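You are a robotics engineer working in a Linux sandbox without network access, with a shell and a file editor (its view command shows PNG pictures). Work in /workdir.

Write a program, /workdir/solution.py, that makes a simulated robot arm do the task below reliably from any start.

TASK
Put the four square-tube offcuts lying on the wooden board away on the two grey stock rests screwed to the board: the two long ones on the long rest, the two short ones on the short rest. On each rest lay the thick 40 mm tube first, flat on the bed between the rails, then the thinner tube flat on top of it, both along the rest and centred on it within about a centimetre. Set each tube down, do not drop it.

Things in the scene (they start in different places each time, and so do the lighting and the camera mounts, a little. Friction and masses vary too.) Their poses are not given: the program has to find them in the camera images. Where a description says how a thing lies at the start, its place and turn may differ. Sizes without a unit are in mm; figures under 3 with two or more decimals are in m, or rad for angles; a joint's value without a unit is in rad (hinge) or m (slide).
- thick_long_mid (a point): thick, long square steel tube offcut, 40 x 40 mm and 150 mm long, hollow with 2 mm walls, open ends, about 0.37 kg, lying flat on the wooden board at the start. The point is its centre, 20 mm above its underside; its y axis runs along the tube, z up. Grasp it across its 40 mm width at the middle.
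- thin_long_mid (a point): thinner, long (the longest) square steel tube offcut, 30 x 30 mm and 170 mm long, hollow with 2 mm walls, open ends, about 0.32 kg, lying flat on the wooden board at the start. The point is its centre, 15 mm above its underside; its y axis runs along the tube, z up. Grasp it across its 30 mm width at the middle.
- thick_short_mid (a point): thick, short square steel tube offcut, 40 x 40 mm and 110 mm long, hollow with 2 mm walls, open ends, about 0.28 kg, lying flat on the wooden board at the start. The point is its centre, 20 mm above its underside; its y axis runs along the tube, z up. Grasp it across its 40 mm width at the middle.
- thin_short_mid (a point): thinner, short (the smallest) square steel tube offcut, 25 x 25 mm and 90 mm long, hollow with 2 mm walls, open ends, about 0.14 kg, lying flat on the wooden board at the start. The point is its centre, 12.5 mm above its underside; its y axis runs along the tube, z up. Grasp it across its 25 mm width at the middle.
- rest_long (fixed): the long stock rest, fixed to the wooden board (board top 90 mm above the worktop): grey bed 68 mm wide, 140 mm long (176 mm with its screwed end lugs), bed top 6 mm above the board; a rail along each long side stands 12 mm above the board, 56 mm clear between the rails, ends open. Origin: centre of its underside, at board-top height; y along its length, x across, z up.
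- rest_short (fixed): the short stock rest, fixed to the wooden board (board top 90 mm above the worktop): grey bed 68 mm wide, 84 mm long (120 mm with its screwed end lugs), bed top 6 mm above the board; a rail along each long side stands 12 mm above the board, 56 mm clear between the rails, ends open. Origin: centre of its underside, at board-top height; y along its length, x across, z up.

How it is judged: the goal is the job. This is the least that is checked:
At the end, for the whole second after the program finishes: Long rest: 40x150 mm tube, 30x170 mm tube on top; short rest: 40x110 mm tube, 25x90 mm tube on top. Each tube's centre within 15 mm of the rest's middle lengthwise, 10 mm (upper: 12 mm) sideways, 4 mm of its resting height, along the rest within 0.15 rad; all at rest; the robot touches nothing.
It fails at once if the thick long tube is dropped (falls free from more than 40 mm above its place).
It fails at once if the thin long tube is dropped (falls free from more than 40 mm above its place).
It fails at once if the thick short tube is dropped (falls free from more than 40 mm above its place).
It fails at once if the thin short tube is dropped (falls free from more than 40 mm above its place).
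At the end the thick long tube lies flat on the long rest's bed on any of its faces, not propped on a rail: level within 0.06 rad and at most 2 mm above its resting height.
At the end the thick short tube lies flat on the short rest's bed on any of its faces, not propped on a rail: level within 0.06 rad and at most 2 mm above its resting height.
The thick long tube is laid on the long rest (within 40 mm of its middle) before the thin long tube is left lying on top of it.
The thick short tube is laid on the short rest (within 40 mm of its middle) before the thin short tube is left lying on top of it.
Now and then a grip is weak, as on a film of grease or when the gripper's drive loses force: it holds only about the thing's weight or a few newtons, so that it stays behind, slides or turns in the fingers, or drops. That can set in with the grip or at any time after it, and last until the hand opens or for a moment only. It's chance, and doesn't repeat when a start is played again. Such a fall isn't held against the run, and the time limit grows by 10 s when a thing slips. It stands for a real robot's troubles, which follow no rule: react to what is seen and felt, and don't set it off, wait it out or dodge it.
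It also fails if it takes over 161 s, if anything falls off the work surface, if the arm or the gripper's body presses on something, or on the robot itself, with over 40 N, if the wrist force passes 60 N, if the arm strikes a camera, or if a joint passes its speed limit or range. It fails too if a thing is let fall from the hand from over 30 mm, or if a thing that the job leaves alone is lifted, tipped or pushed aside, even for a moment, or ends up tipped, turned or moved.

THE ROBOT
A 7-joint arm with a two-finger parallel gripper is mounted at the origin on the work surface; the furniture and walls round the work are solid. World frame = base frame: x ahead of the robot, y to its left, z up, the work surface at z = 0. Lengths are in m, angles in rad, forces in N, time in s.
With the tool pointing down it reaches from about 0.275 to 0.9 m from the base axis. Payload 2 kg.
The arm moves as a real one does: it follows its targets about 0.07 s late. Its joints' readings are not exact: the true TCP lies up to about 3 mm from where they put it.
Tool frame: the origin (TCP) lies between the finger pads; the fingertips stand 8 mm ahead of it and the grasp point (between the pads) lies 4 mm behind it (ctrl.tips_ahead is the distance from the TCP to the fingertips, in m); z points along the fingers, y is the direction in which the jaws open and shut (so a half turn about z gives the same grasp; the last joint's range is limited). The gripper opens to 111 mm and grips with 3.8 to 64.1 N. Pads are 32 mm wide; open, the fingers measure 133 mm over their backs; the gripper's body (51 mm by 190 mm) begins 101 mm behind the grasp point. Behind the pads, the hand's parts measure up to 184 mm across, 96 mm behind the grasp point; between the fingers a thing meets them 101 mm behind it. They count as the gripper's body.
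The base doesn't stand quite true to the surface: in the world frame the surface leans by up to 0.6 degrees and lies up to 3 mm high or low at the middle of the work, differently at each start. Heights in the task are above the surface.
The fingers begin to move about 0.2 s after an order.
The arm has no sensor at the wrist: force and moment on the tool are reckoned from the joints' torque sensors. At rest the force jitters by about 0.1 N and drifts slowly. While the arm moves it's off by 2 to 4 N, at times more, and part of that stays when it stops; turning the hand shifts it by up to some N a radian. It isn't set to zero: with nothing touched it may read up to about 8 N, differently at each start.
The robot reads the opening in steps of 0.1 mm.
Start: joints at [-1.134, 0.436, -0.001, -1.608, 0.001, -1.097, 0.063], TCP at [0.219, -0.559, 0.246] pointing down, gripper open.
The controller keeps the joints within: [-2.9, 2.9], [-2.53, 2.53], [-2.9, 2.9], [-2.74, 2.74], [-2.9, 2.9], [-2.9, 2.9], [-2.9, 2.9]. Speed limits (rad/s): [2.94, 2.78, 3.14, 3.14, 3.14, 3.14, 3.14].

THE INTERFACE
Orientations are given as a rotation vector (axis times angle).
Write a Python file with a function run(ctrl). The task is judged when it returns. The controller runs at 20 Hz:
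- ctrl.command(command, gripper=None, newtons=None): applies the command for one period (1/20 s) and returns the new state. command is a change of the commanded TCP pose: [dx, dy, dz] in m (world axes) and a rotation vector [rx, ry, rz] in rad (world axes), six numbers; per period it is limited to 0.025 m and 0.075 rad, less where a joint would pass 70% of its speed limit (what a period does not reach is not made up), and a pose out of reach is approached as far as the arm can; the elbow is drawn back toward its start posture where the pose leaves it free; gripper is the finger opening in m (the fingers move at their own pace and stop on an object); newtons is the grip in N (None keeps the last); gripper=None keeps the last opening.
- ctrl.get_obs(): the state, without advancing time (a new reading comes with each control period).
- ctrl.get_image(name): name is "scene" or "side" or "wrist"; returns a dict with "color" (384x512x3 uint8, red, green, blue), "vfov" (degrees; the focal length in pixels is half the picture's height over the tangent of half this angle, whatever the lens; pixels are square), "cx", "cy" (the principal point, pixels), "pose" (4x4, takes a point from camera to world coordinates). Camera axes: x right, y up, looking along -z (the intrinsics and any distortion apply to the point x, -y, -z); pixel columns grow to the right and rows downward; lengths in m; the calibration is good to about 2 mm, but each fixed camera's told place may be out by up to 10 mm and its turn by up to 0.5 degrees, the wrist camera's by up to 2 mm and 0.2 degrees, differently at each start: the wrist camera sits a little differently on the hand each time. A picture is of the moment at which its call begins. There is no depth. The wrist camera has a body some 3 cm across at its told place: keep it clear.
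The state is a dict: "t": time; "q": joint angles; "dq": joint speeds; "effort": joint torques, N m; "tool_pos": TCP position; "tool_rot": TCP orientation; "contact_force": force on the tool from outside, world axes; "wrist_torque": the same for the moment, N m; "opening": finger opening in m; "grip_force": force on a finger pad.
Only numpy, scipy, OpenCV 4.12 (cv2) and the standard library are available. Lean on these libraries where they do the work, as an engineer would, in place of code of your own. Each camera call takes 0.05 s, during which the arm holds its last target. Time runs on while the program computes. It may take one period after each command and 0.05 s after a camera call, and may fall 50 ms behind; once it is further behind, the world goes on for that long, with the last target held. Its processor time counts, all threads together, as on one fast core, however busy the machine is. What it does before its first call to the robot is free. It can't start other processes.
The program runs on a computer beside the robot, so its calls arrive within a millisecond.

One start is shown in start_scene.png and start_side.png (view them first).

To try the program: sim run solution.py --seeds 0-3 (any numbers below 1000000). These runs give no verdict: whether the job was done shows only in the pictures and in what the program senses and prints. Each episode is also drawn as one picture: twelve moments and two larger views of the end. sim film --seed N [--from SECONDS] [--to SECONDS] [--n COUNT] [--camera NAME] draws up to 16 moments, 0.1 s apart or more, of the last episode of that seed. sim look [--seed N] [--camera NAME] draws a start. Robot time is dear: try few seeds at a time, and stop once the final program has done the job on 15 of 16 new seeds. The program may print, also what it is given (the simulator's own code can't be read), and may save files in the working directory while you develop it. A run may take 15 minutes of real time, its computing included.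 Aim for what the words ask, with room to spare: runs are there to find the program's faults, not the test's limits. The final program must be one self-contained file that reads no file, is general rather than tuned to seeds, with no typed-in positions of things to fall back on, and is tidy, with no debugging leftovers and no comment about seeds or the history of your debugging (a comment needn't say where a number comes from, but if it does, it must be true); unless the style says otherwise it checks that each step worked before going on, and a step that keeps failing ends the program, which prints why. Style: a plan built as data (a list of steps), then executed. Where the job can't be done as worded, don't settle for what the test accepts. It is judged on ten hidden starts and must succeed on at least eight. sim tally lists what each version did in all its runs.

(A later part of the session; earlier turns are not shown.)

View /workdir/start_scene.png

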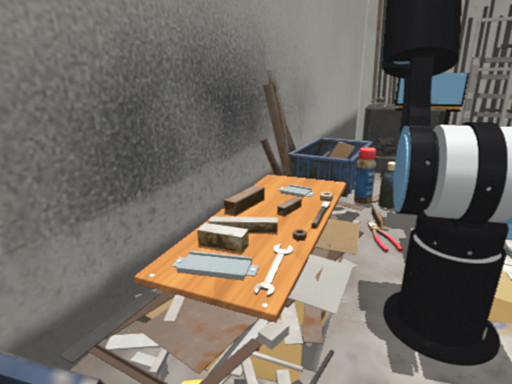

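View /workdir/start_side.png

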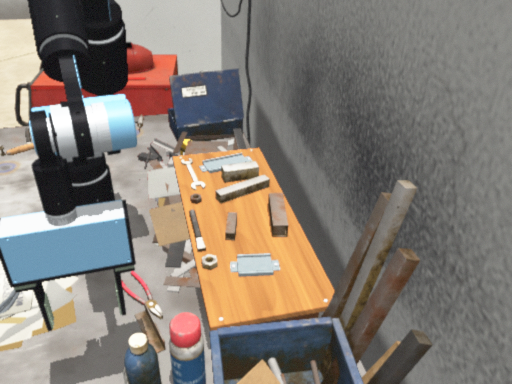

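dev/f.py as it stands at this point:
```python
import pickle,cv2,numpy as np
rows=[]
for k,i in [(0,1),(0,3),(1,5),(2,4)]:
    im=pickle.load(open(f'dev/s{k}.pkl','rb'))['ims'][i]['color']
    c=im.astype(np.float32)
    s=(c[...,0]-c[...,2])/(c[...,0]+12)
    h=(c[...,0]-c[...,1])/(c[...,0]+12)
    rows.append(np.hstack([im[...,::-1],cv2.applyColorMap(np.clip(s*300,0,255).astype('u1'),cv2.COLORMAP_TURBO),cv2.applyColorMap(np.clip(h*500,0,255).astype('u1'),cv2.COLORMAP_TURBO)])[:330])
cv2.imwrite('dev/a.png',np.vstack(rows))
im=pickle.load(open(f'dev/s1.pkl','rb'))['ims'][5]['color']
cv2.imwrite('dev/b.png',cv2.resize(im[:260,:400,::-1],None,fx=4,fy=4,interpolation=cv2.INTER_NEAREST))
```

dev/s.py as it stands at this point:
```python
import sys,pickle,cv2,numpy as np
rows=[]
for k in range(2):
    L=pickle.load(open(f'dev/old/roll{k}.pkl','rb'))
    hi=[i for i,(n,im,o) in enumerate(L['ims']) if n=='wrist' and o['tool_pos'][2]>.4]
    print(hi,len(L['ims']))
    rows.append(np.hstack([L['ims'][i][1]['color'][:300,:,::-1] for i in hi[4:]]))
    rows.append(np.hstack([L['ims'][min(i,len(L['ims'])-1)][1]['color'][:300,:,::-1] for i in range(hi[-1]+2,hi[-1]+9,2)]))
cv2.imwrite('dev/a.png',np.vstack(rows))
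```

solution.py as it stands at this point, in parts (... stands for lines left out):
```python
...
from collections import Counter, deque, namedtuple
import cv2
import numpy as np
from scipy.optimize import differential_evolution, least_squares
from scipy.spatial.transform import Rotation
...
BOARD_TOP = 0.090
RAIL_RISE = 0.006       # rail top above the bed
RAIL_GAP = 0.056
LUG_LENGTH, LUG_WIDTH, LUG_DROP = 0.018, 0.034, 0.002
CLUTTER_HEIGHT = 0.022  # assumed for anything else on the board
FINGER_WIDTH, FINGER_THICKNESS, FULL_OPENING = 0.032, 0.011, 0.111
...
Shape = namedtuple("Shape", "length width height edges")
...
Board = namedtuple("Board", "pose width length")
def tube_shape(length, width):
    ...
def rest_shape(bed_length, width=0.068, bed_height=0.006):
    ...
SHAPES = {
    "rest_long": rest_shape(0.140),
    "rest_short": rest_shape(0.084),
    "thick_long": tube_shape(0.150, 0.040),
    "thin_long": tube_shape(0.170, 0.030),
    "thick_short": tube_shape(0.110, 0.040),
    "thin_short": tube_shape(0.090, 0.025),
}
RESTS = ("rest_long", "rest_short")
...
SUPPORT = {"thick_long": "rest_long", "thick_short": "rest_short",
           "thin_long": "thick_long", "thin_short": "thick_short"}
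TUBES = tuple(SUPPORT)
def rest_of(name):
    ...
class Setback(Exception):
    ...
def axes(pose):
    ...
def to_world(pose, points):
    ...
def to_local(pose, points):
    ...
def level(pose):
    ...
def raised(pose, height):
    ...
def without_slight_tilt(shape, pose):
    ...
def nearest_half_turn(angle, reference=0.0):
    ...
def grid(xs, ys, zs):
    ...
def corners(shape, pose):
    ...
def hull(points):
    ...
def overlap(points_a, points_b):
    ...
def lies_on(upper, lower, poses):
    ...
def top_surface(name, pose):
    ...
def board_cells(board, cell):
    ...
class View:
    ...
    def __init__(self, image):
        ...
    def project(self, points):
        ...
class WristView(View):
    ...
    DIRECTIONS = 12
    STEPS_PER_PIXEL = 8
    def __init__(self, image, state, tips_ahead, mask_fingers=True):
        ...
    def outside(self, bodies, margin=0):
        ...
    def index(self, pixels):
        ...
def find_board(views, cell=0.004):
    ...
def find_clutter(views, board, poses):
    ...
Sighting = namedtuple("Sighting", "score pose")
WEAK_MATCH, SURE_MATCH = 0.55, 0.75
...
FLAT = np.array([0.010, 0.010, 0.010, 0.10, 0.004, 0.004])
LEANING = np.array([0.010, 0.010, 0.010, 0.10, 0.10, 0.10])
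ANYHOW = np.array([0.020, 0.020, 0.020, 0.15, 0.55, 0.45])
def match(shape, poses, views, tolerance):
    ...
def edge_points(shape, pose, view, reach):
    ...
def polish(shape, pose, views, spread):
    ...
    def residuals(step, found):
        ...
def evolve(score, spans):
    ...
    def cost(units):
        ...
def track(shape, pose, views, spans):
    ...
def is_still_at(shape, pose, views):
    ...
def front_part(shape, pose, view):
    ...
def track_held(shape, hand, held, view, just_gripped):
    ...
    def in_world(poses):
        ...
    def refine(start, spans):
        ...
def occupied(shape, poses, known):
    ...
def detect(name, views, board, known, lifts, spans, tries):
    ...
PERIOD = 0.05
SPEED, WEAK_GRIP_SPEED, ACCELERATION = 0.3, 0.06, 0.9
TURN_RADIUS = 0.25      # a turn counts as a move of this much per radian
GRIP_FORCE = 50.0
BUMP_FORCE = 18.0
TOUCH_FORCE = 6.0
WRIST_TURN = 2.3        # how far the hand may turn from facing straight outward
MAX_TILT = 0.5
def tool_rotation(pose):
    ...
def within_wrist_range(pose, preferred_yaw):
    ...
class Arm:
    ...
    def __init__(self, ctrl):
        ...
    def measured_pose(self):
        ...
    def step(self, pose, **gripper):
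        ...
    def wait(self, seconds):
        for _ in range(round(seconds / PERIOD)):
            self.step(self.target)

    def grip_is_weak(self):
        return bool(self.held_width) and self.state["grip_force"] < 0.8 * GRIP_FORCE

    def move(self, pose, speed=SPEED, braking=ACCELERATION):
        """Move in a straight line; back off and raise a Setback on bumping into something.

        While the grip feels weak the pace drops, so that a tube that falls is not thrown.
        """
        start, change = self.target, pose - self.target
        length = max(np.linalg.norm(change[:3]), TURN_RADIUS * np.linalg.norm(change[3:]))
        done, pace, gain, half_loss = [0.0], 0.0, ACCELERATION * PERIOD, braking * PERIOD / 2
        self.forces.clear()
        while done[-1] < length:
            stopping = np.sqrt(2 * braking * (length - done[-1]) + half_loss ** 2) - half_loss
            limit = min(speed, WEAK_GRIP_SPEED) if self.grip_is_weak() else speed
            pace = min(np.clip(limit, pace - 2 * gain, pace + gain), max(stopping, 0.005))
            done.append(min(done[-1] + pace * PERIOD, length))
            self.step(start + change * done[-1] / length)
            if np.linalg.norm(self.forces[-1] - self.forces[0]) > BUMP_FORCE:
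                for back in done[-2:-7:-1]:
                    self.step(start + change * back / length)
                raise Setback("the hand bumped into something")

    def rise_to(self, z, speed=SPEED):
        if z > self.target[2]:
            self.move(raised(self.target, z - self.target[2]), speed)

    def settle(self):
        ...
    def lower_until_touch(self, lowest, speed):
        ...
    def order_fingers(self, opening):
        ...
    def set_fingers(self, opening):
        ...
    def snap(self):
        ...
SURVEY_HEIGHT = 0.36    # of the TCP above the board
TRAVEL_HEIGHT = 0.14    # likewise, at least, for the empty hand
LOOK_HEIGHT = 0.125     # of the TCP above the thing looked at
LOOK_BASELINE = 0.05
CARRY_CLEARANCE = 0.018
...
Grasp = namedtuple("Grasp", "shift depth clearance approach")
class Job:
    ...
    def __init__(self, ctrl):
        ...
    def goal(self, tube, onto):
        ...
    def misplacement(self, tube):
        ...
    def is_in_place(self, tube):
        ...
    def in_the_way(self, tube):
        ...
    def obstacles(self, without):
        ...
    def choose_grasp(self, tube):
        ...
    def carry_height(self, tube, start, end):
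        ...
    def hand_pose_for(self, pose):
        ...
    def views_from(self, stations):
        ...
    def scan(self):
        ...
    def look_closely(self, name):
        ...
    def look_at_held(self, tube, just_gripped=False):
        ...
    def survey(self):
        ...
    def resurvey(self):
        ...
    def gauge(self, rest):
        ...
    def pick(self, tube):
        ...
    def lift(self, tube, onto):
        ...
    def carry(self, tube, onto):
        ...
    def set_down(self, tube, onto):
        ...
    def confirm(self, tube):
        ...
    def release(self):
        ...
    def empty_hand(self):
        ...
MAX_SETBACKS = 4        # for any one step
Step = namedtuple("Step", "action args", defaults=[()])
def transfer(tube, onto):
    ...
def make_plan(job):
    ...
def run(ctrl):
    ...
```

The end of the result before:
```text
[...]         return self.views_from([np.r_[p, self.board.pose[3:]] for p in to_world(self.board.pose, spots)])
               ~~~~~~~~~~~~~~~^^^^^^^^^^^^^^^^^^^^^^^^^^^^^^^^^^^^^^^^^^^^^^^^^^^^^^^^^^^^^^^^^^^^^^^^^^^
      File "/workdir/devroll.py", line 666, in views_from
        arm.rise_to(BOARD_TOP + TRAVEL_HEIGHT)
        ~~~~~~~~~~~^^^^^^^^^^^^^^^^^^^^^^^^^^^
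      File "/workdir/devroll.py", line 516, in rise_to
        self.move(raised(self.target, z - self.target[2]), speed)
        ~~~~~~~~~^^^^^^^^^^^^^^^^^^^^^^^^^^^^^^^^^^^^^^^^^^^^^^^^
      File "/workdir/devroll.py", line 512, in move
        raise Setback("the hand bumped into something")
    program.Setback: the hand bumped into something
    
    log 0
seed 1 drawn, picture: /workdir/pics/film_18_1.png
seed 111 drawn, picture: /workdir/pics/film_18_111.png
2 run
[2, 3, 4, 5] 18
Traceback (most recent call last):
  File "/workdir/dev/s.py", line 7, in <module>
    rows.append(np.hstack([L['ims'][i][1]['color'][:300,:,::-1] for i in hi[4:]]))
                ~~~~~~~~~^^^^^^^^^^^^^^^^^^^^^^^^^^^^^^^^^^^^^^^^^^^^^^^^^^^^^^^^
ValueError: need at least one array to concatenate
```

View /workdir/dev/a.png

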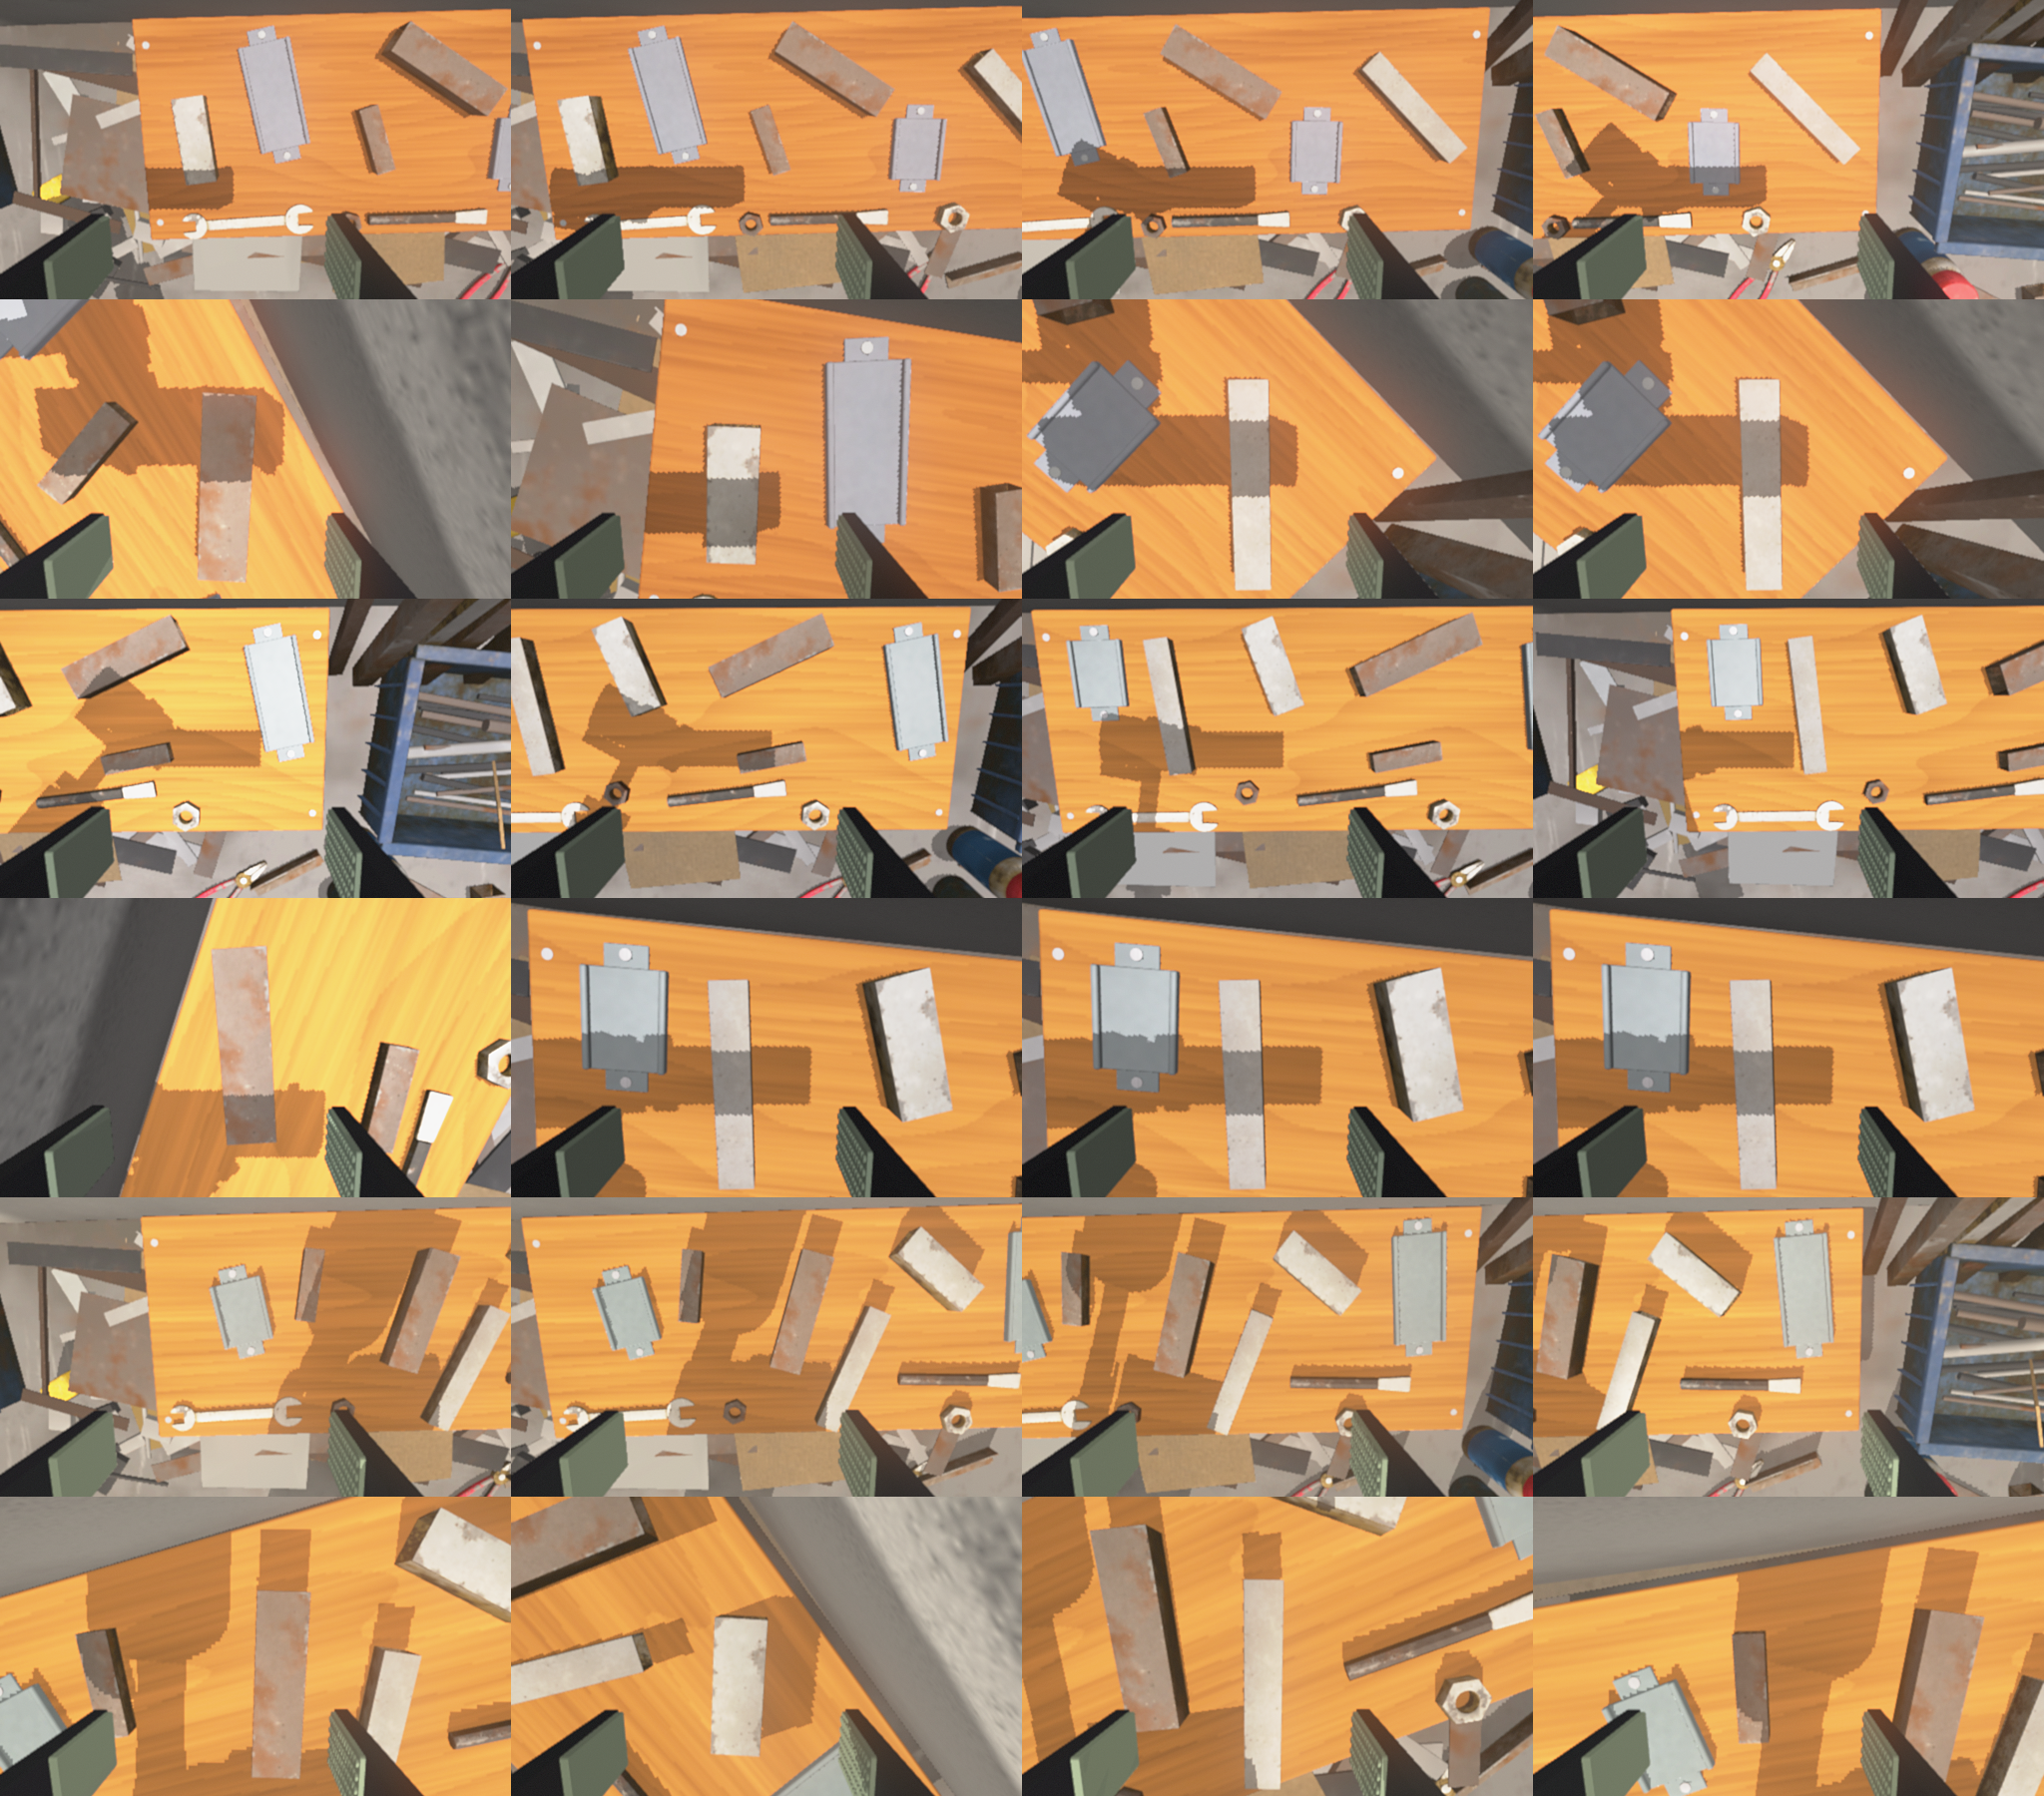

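```bash
cd /workdir; python3 - <<'E'
s=open('solution.py').read()
def rep(a,b):
    global s
    assert s.count(a)==1,a
    s=s.replace(a,b)
rep("speed=SPEED, braking=ACCELERATION):","speed=SPEED, braking=ACCELERATION, bump_force=BUMP_FORCE):")
rep("self.forces[0]) > BUMP_FORCE","self.forces[0]) > bump_force")
rep('''        if z > self.target[2]:
            self.move(raised(self.target, z - self.target[2]), speed)
''','''        """Move straight up; this may relieve a contact, which is no bump."""
        if z > self.target[2]:
            self.move(raised(self.target, z - self.target[2]), speed, bump_force=np.inf)
''')
open('solution.py','w').write(s)
import pickle,cv2,numpy as np
rows=[]
for k in range(2):
    L=pickle.load(open(f'dev/old/roll{k}.pkl','rb'))
    rows.append(np.hstack([L['ims'][i][1]['color'][:300,:,::-1] for i in (9,12,15,16)]))
cv2.imwrite('dev/a.png',np.vstack(rows))
E
```

View /workdir/dev/a.png

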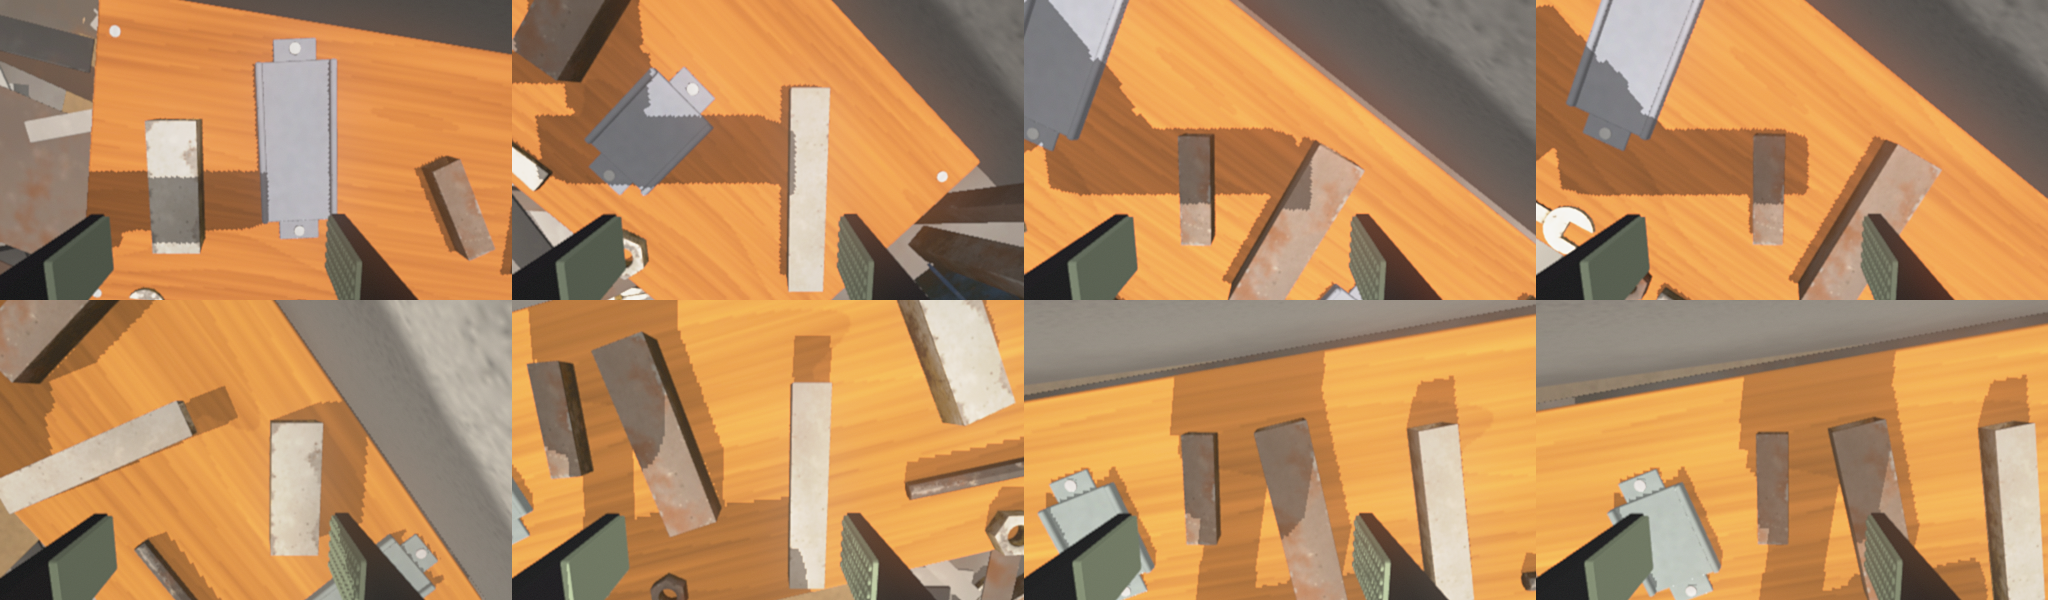

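```bash
cd /workdir; cat > dev/roll.py <<'E'

# ---- development only: drop tubes onto the rails while moving and photograph the result
def _run(ctrl):
    job=Job(ctrl); job.survey(); arm=job.arm; spots=[]
    for tube,rest in (('thick_long','rest_long'),('thin_short','rest_short')):
        try:
            job.pick(tube); arm.rise_to(.18,.15); g=job.poses[rest].copy(); g[2]=.18
            y=axes(g)[:,1]*np.sign(to_local(g,job.board.pose[:3])[1]); y=np.r_[y,0,0,0]
            arm.move(g+y*.13); arm.held_width=None; arm.move(raised(arm.target,-.015))
            d=.13
            for k in range(14):
                st=min(.003*(k+1),.009); d-=st
                arm.step(arm.target-y*st,**({'gripper':.06} if .075<d<.085 else {}))
            arm.wait(.3); arm.rise_to(.22); spots.append(job.poses[rest])
        except Setback as e: print(tube,e); job.empty_hand()
    job.scan()
    for p in spots:
        o=raised(level(p),.16); job.views_from([np.r_[to_world(o,[0,np.copysign(.05,to_local(o,job.board.pose[:3])[1]),0]),o[3:]],o])
E
cat solution.py dev/wrap.py dev/roll.py > devroll.py && sim run devroll.py --seeds 111,101,1 | grep -v picture;  for k in 0 1 2; do mv dev/r$k.pkl dev/old/roll$k.pkl; done; sed -i 's/range(2)/range(3)/; s/hi\[-1\]+2,hi\[-1\]+9,2/hi[-1]+1,hi[-1]+5/' dev/s.py; python3 dev/s.py
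```

View /workdir/dev/a.png

```text
seed 111: ran (38.83 s, 2.73 s of it while the program computed)
  peaks (forces smoothed over 0.04 s; joint_speed as a share of its limit): {'wrist_N': 5.23, 'joint_speed': 0.36}
  printed:
    log 1
seed 101: ran (39.14 s, 3.09 s of it while the program computed)
  peaks (forces smoothed over 0.04 s; joint_speed as a share of its limit): {'wrist_N': 6.42, 'joint_speed': 0.24}
  printed:
    log 2
seed 1: ran (37.88 s, 2.68 s of it while the program computed)
  peaks (forces smoothed over 0.04 s; joint_speed as a share of its limit): {'wrist_N': 6.11, 'joint_speed': 0.49}
  printed:
    log 0
3 run
[2, 3, 4, 5, 12, 13, 14, 15] 20
[2, 3, 4, 5, 12, 13, 14, 15] 20
[2, 3, 4, 5, 12, 13, 14, 15] 20
```

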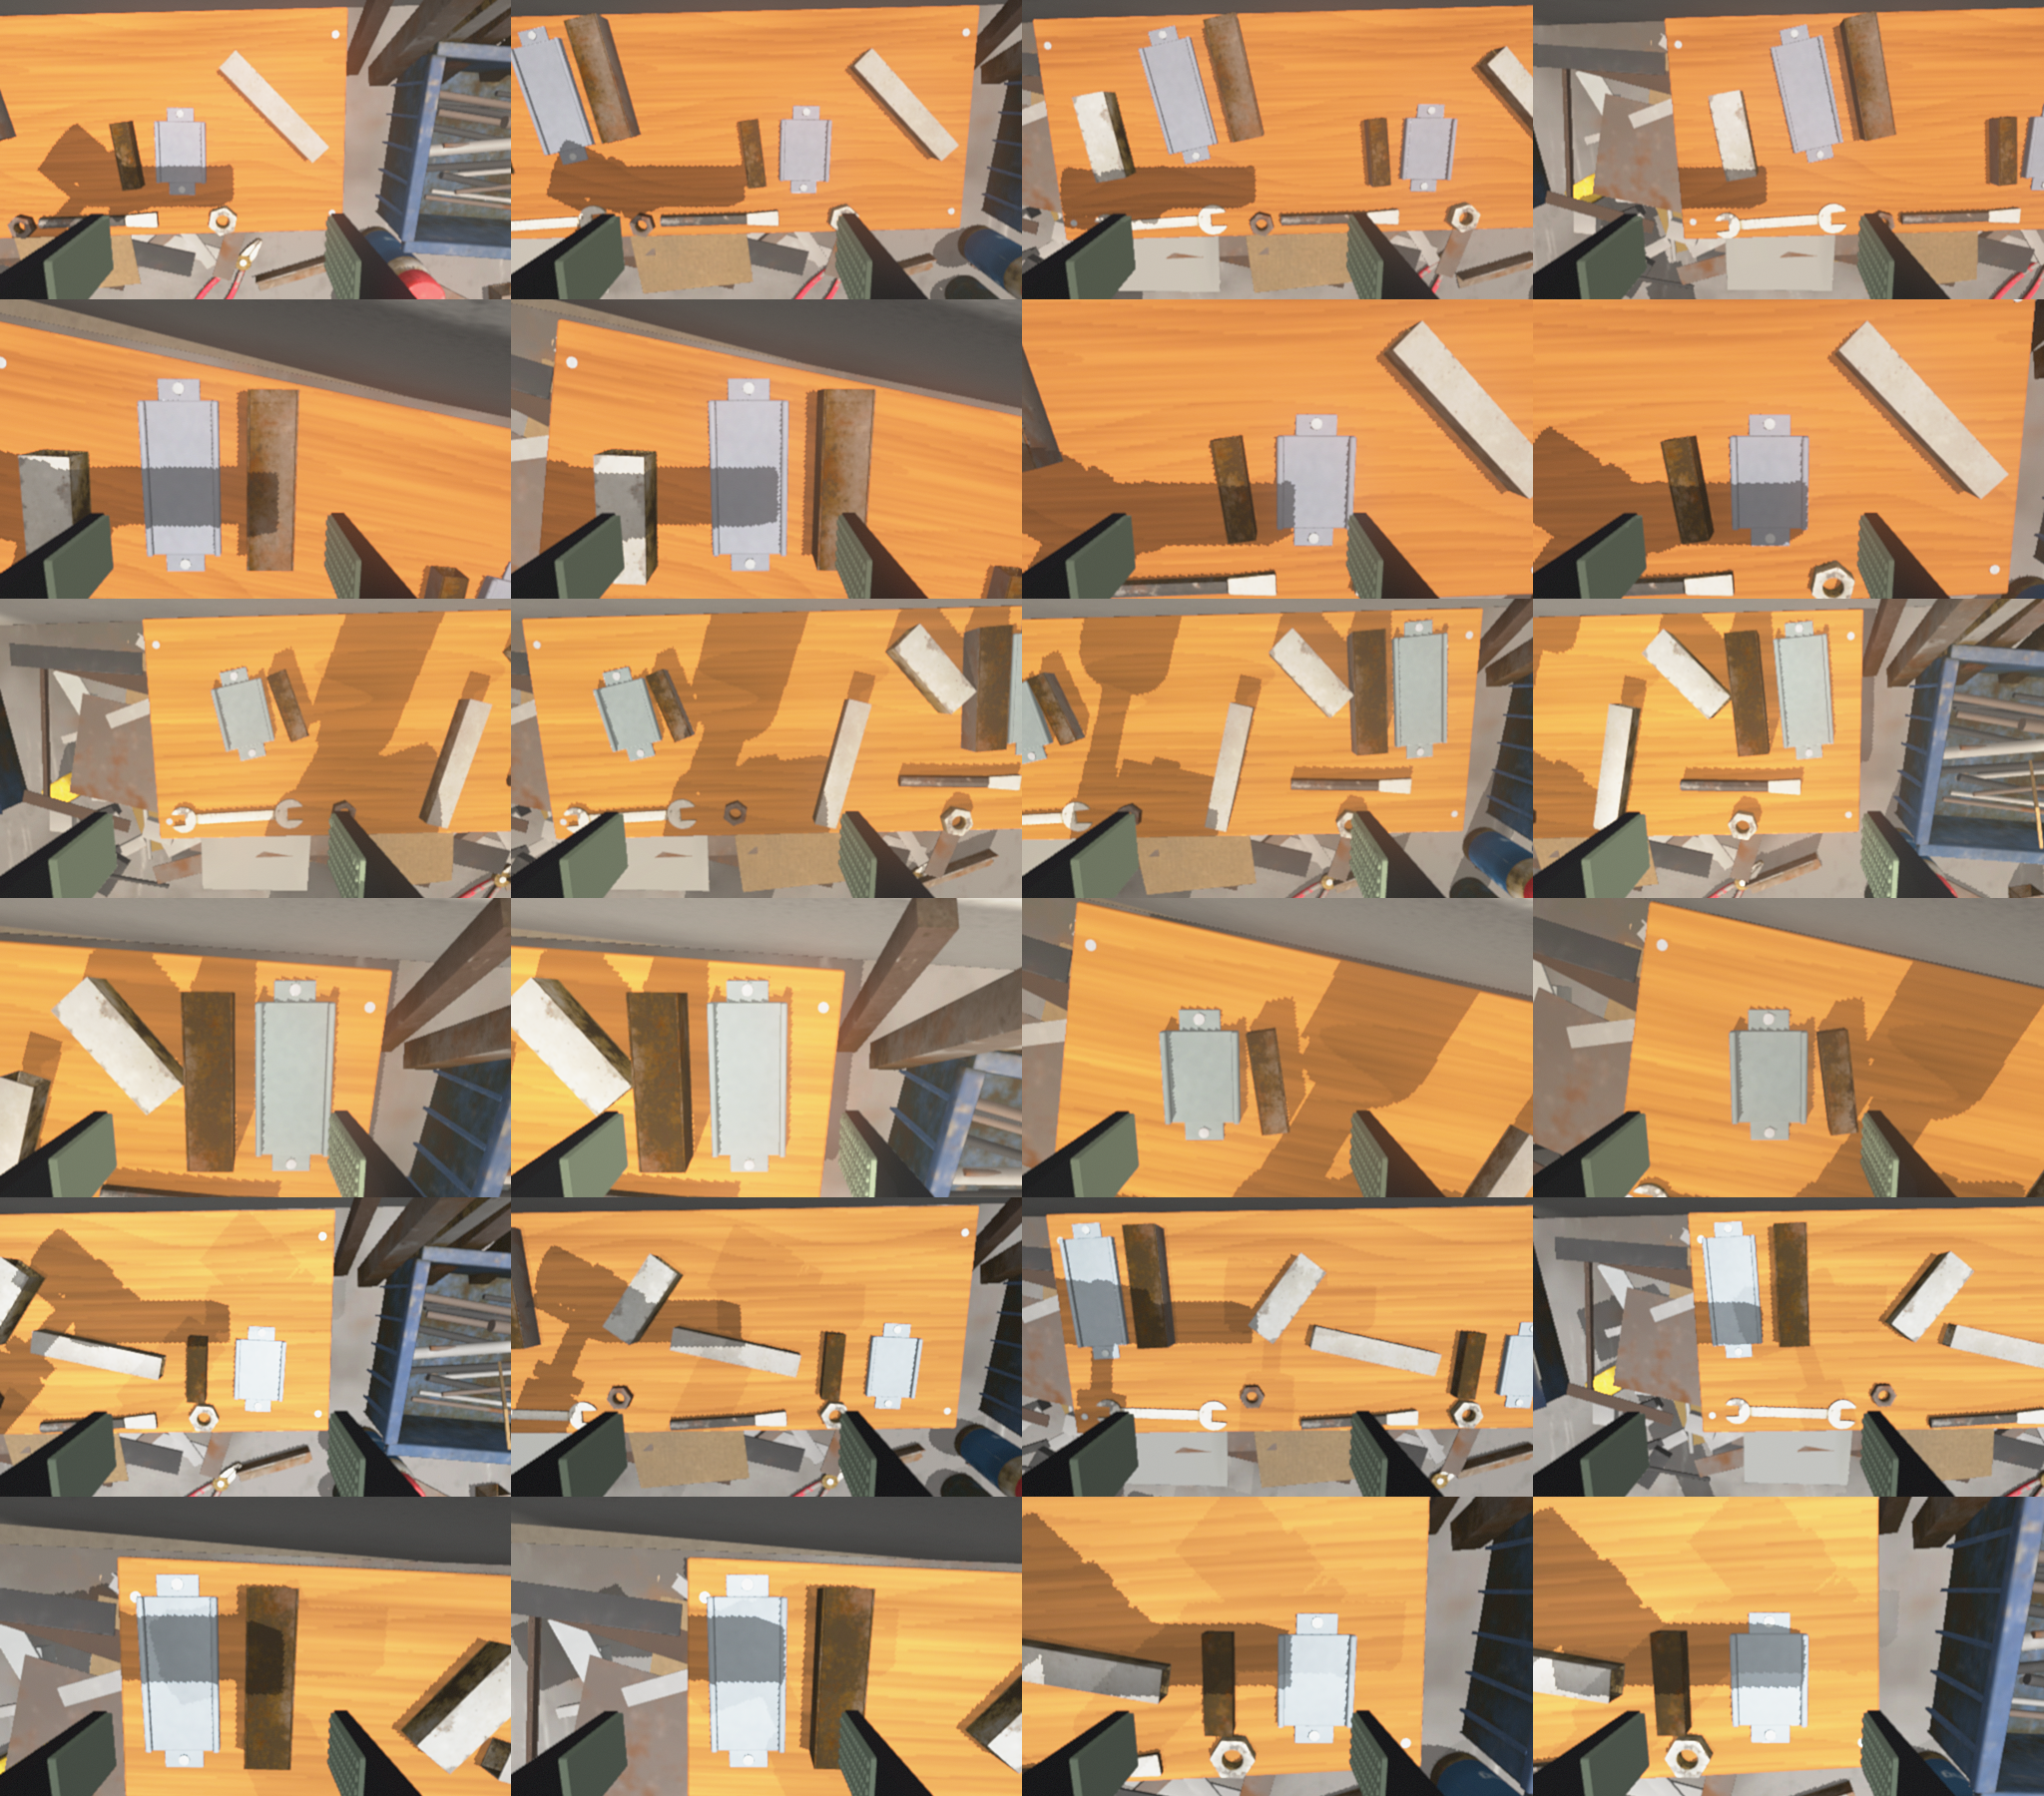

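```bash
cd /workdir; cat > dev/f.py <<'E'
import pickle,cv2,numpy as np
rows=[]
for k,i in [('roll0',13),('roll0',16),('roll1',14),('roll2',17),('f120',21),('f120',26)]:
    im=pickle.load(open(f'dev/old/{k}.pkl','rb'))['ims'][i][1]['color']
    c=cv2.GaussianBlur(im.astype(np.float32),(0,0),.6);r,g,b=cv2.split(c)
    s=(r-b)/(r+12); h=(g-b)/(np.maximum(r-b,0)+5)
    sd=lambda x:np.sqrt(np.maximum(cv2.blur(x*x,(5,5))-cv2.blur(x,(5,5))**2,0))
    cm=lambda x:cv2.applyColorMap(np.clip(x*255,0,255).astype('u1'),cv2.COLORMAP_TURBO)
    rows.append(np.hstack([im[...,::-1],cm((s-.3)/.6),cm(h),cm(sd(s)/.04)])[:270])
cv2.imwrite('dev/a.png',np.vstack(rows))
E
python3 dev/f.py
```

View /workdir/dev/a.png

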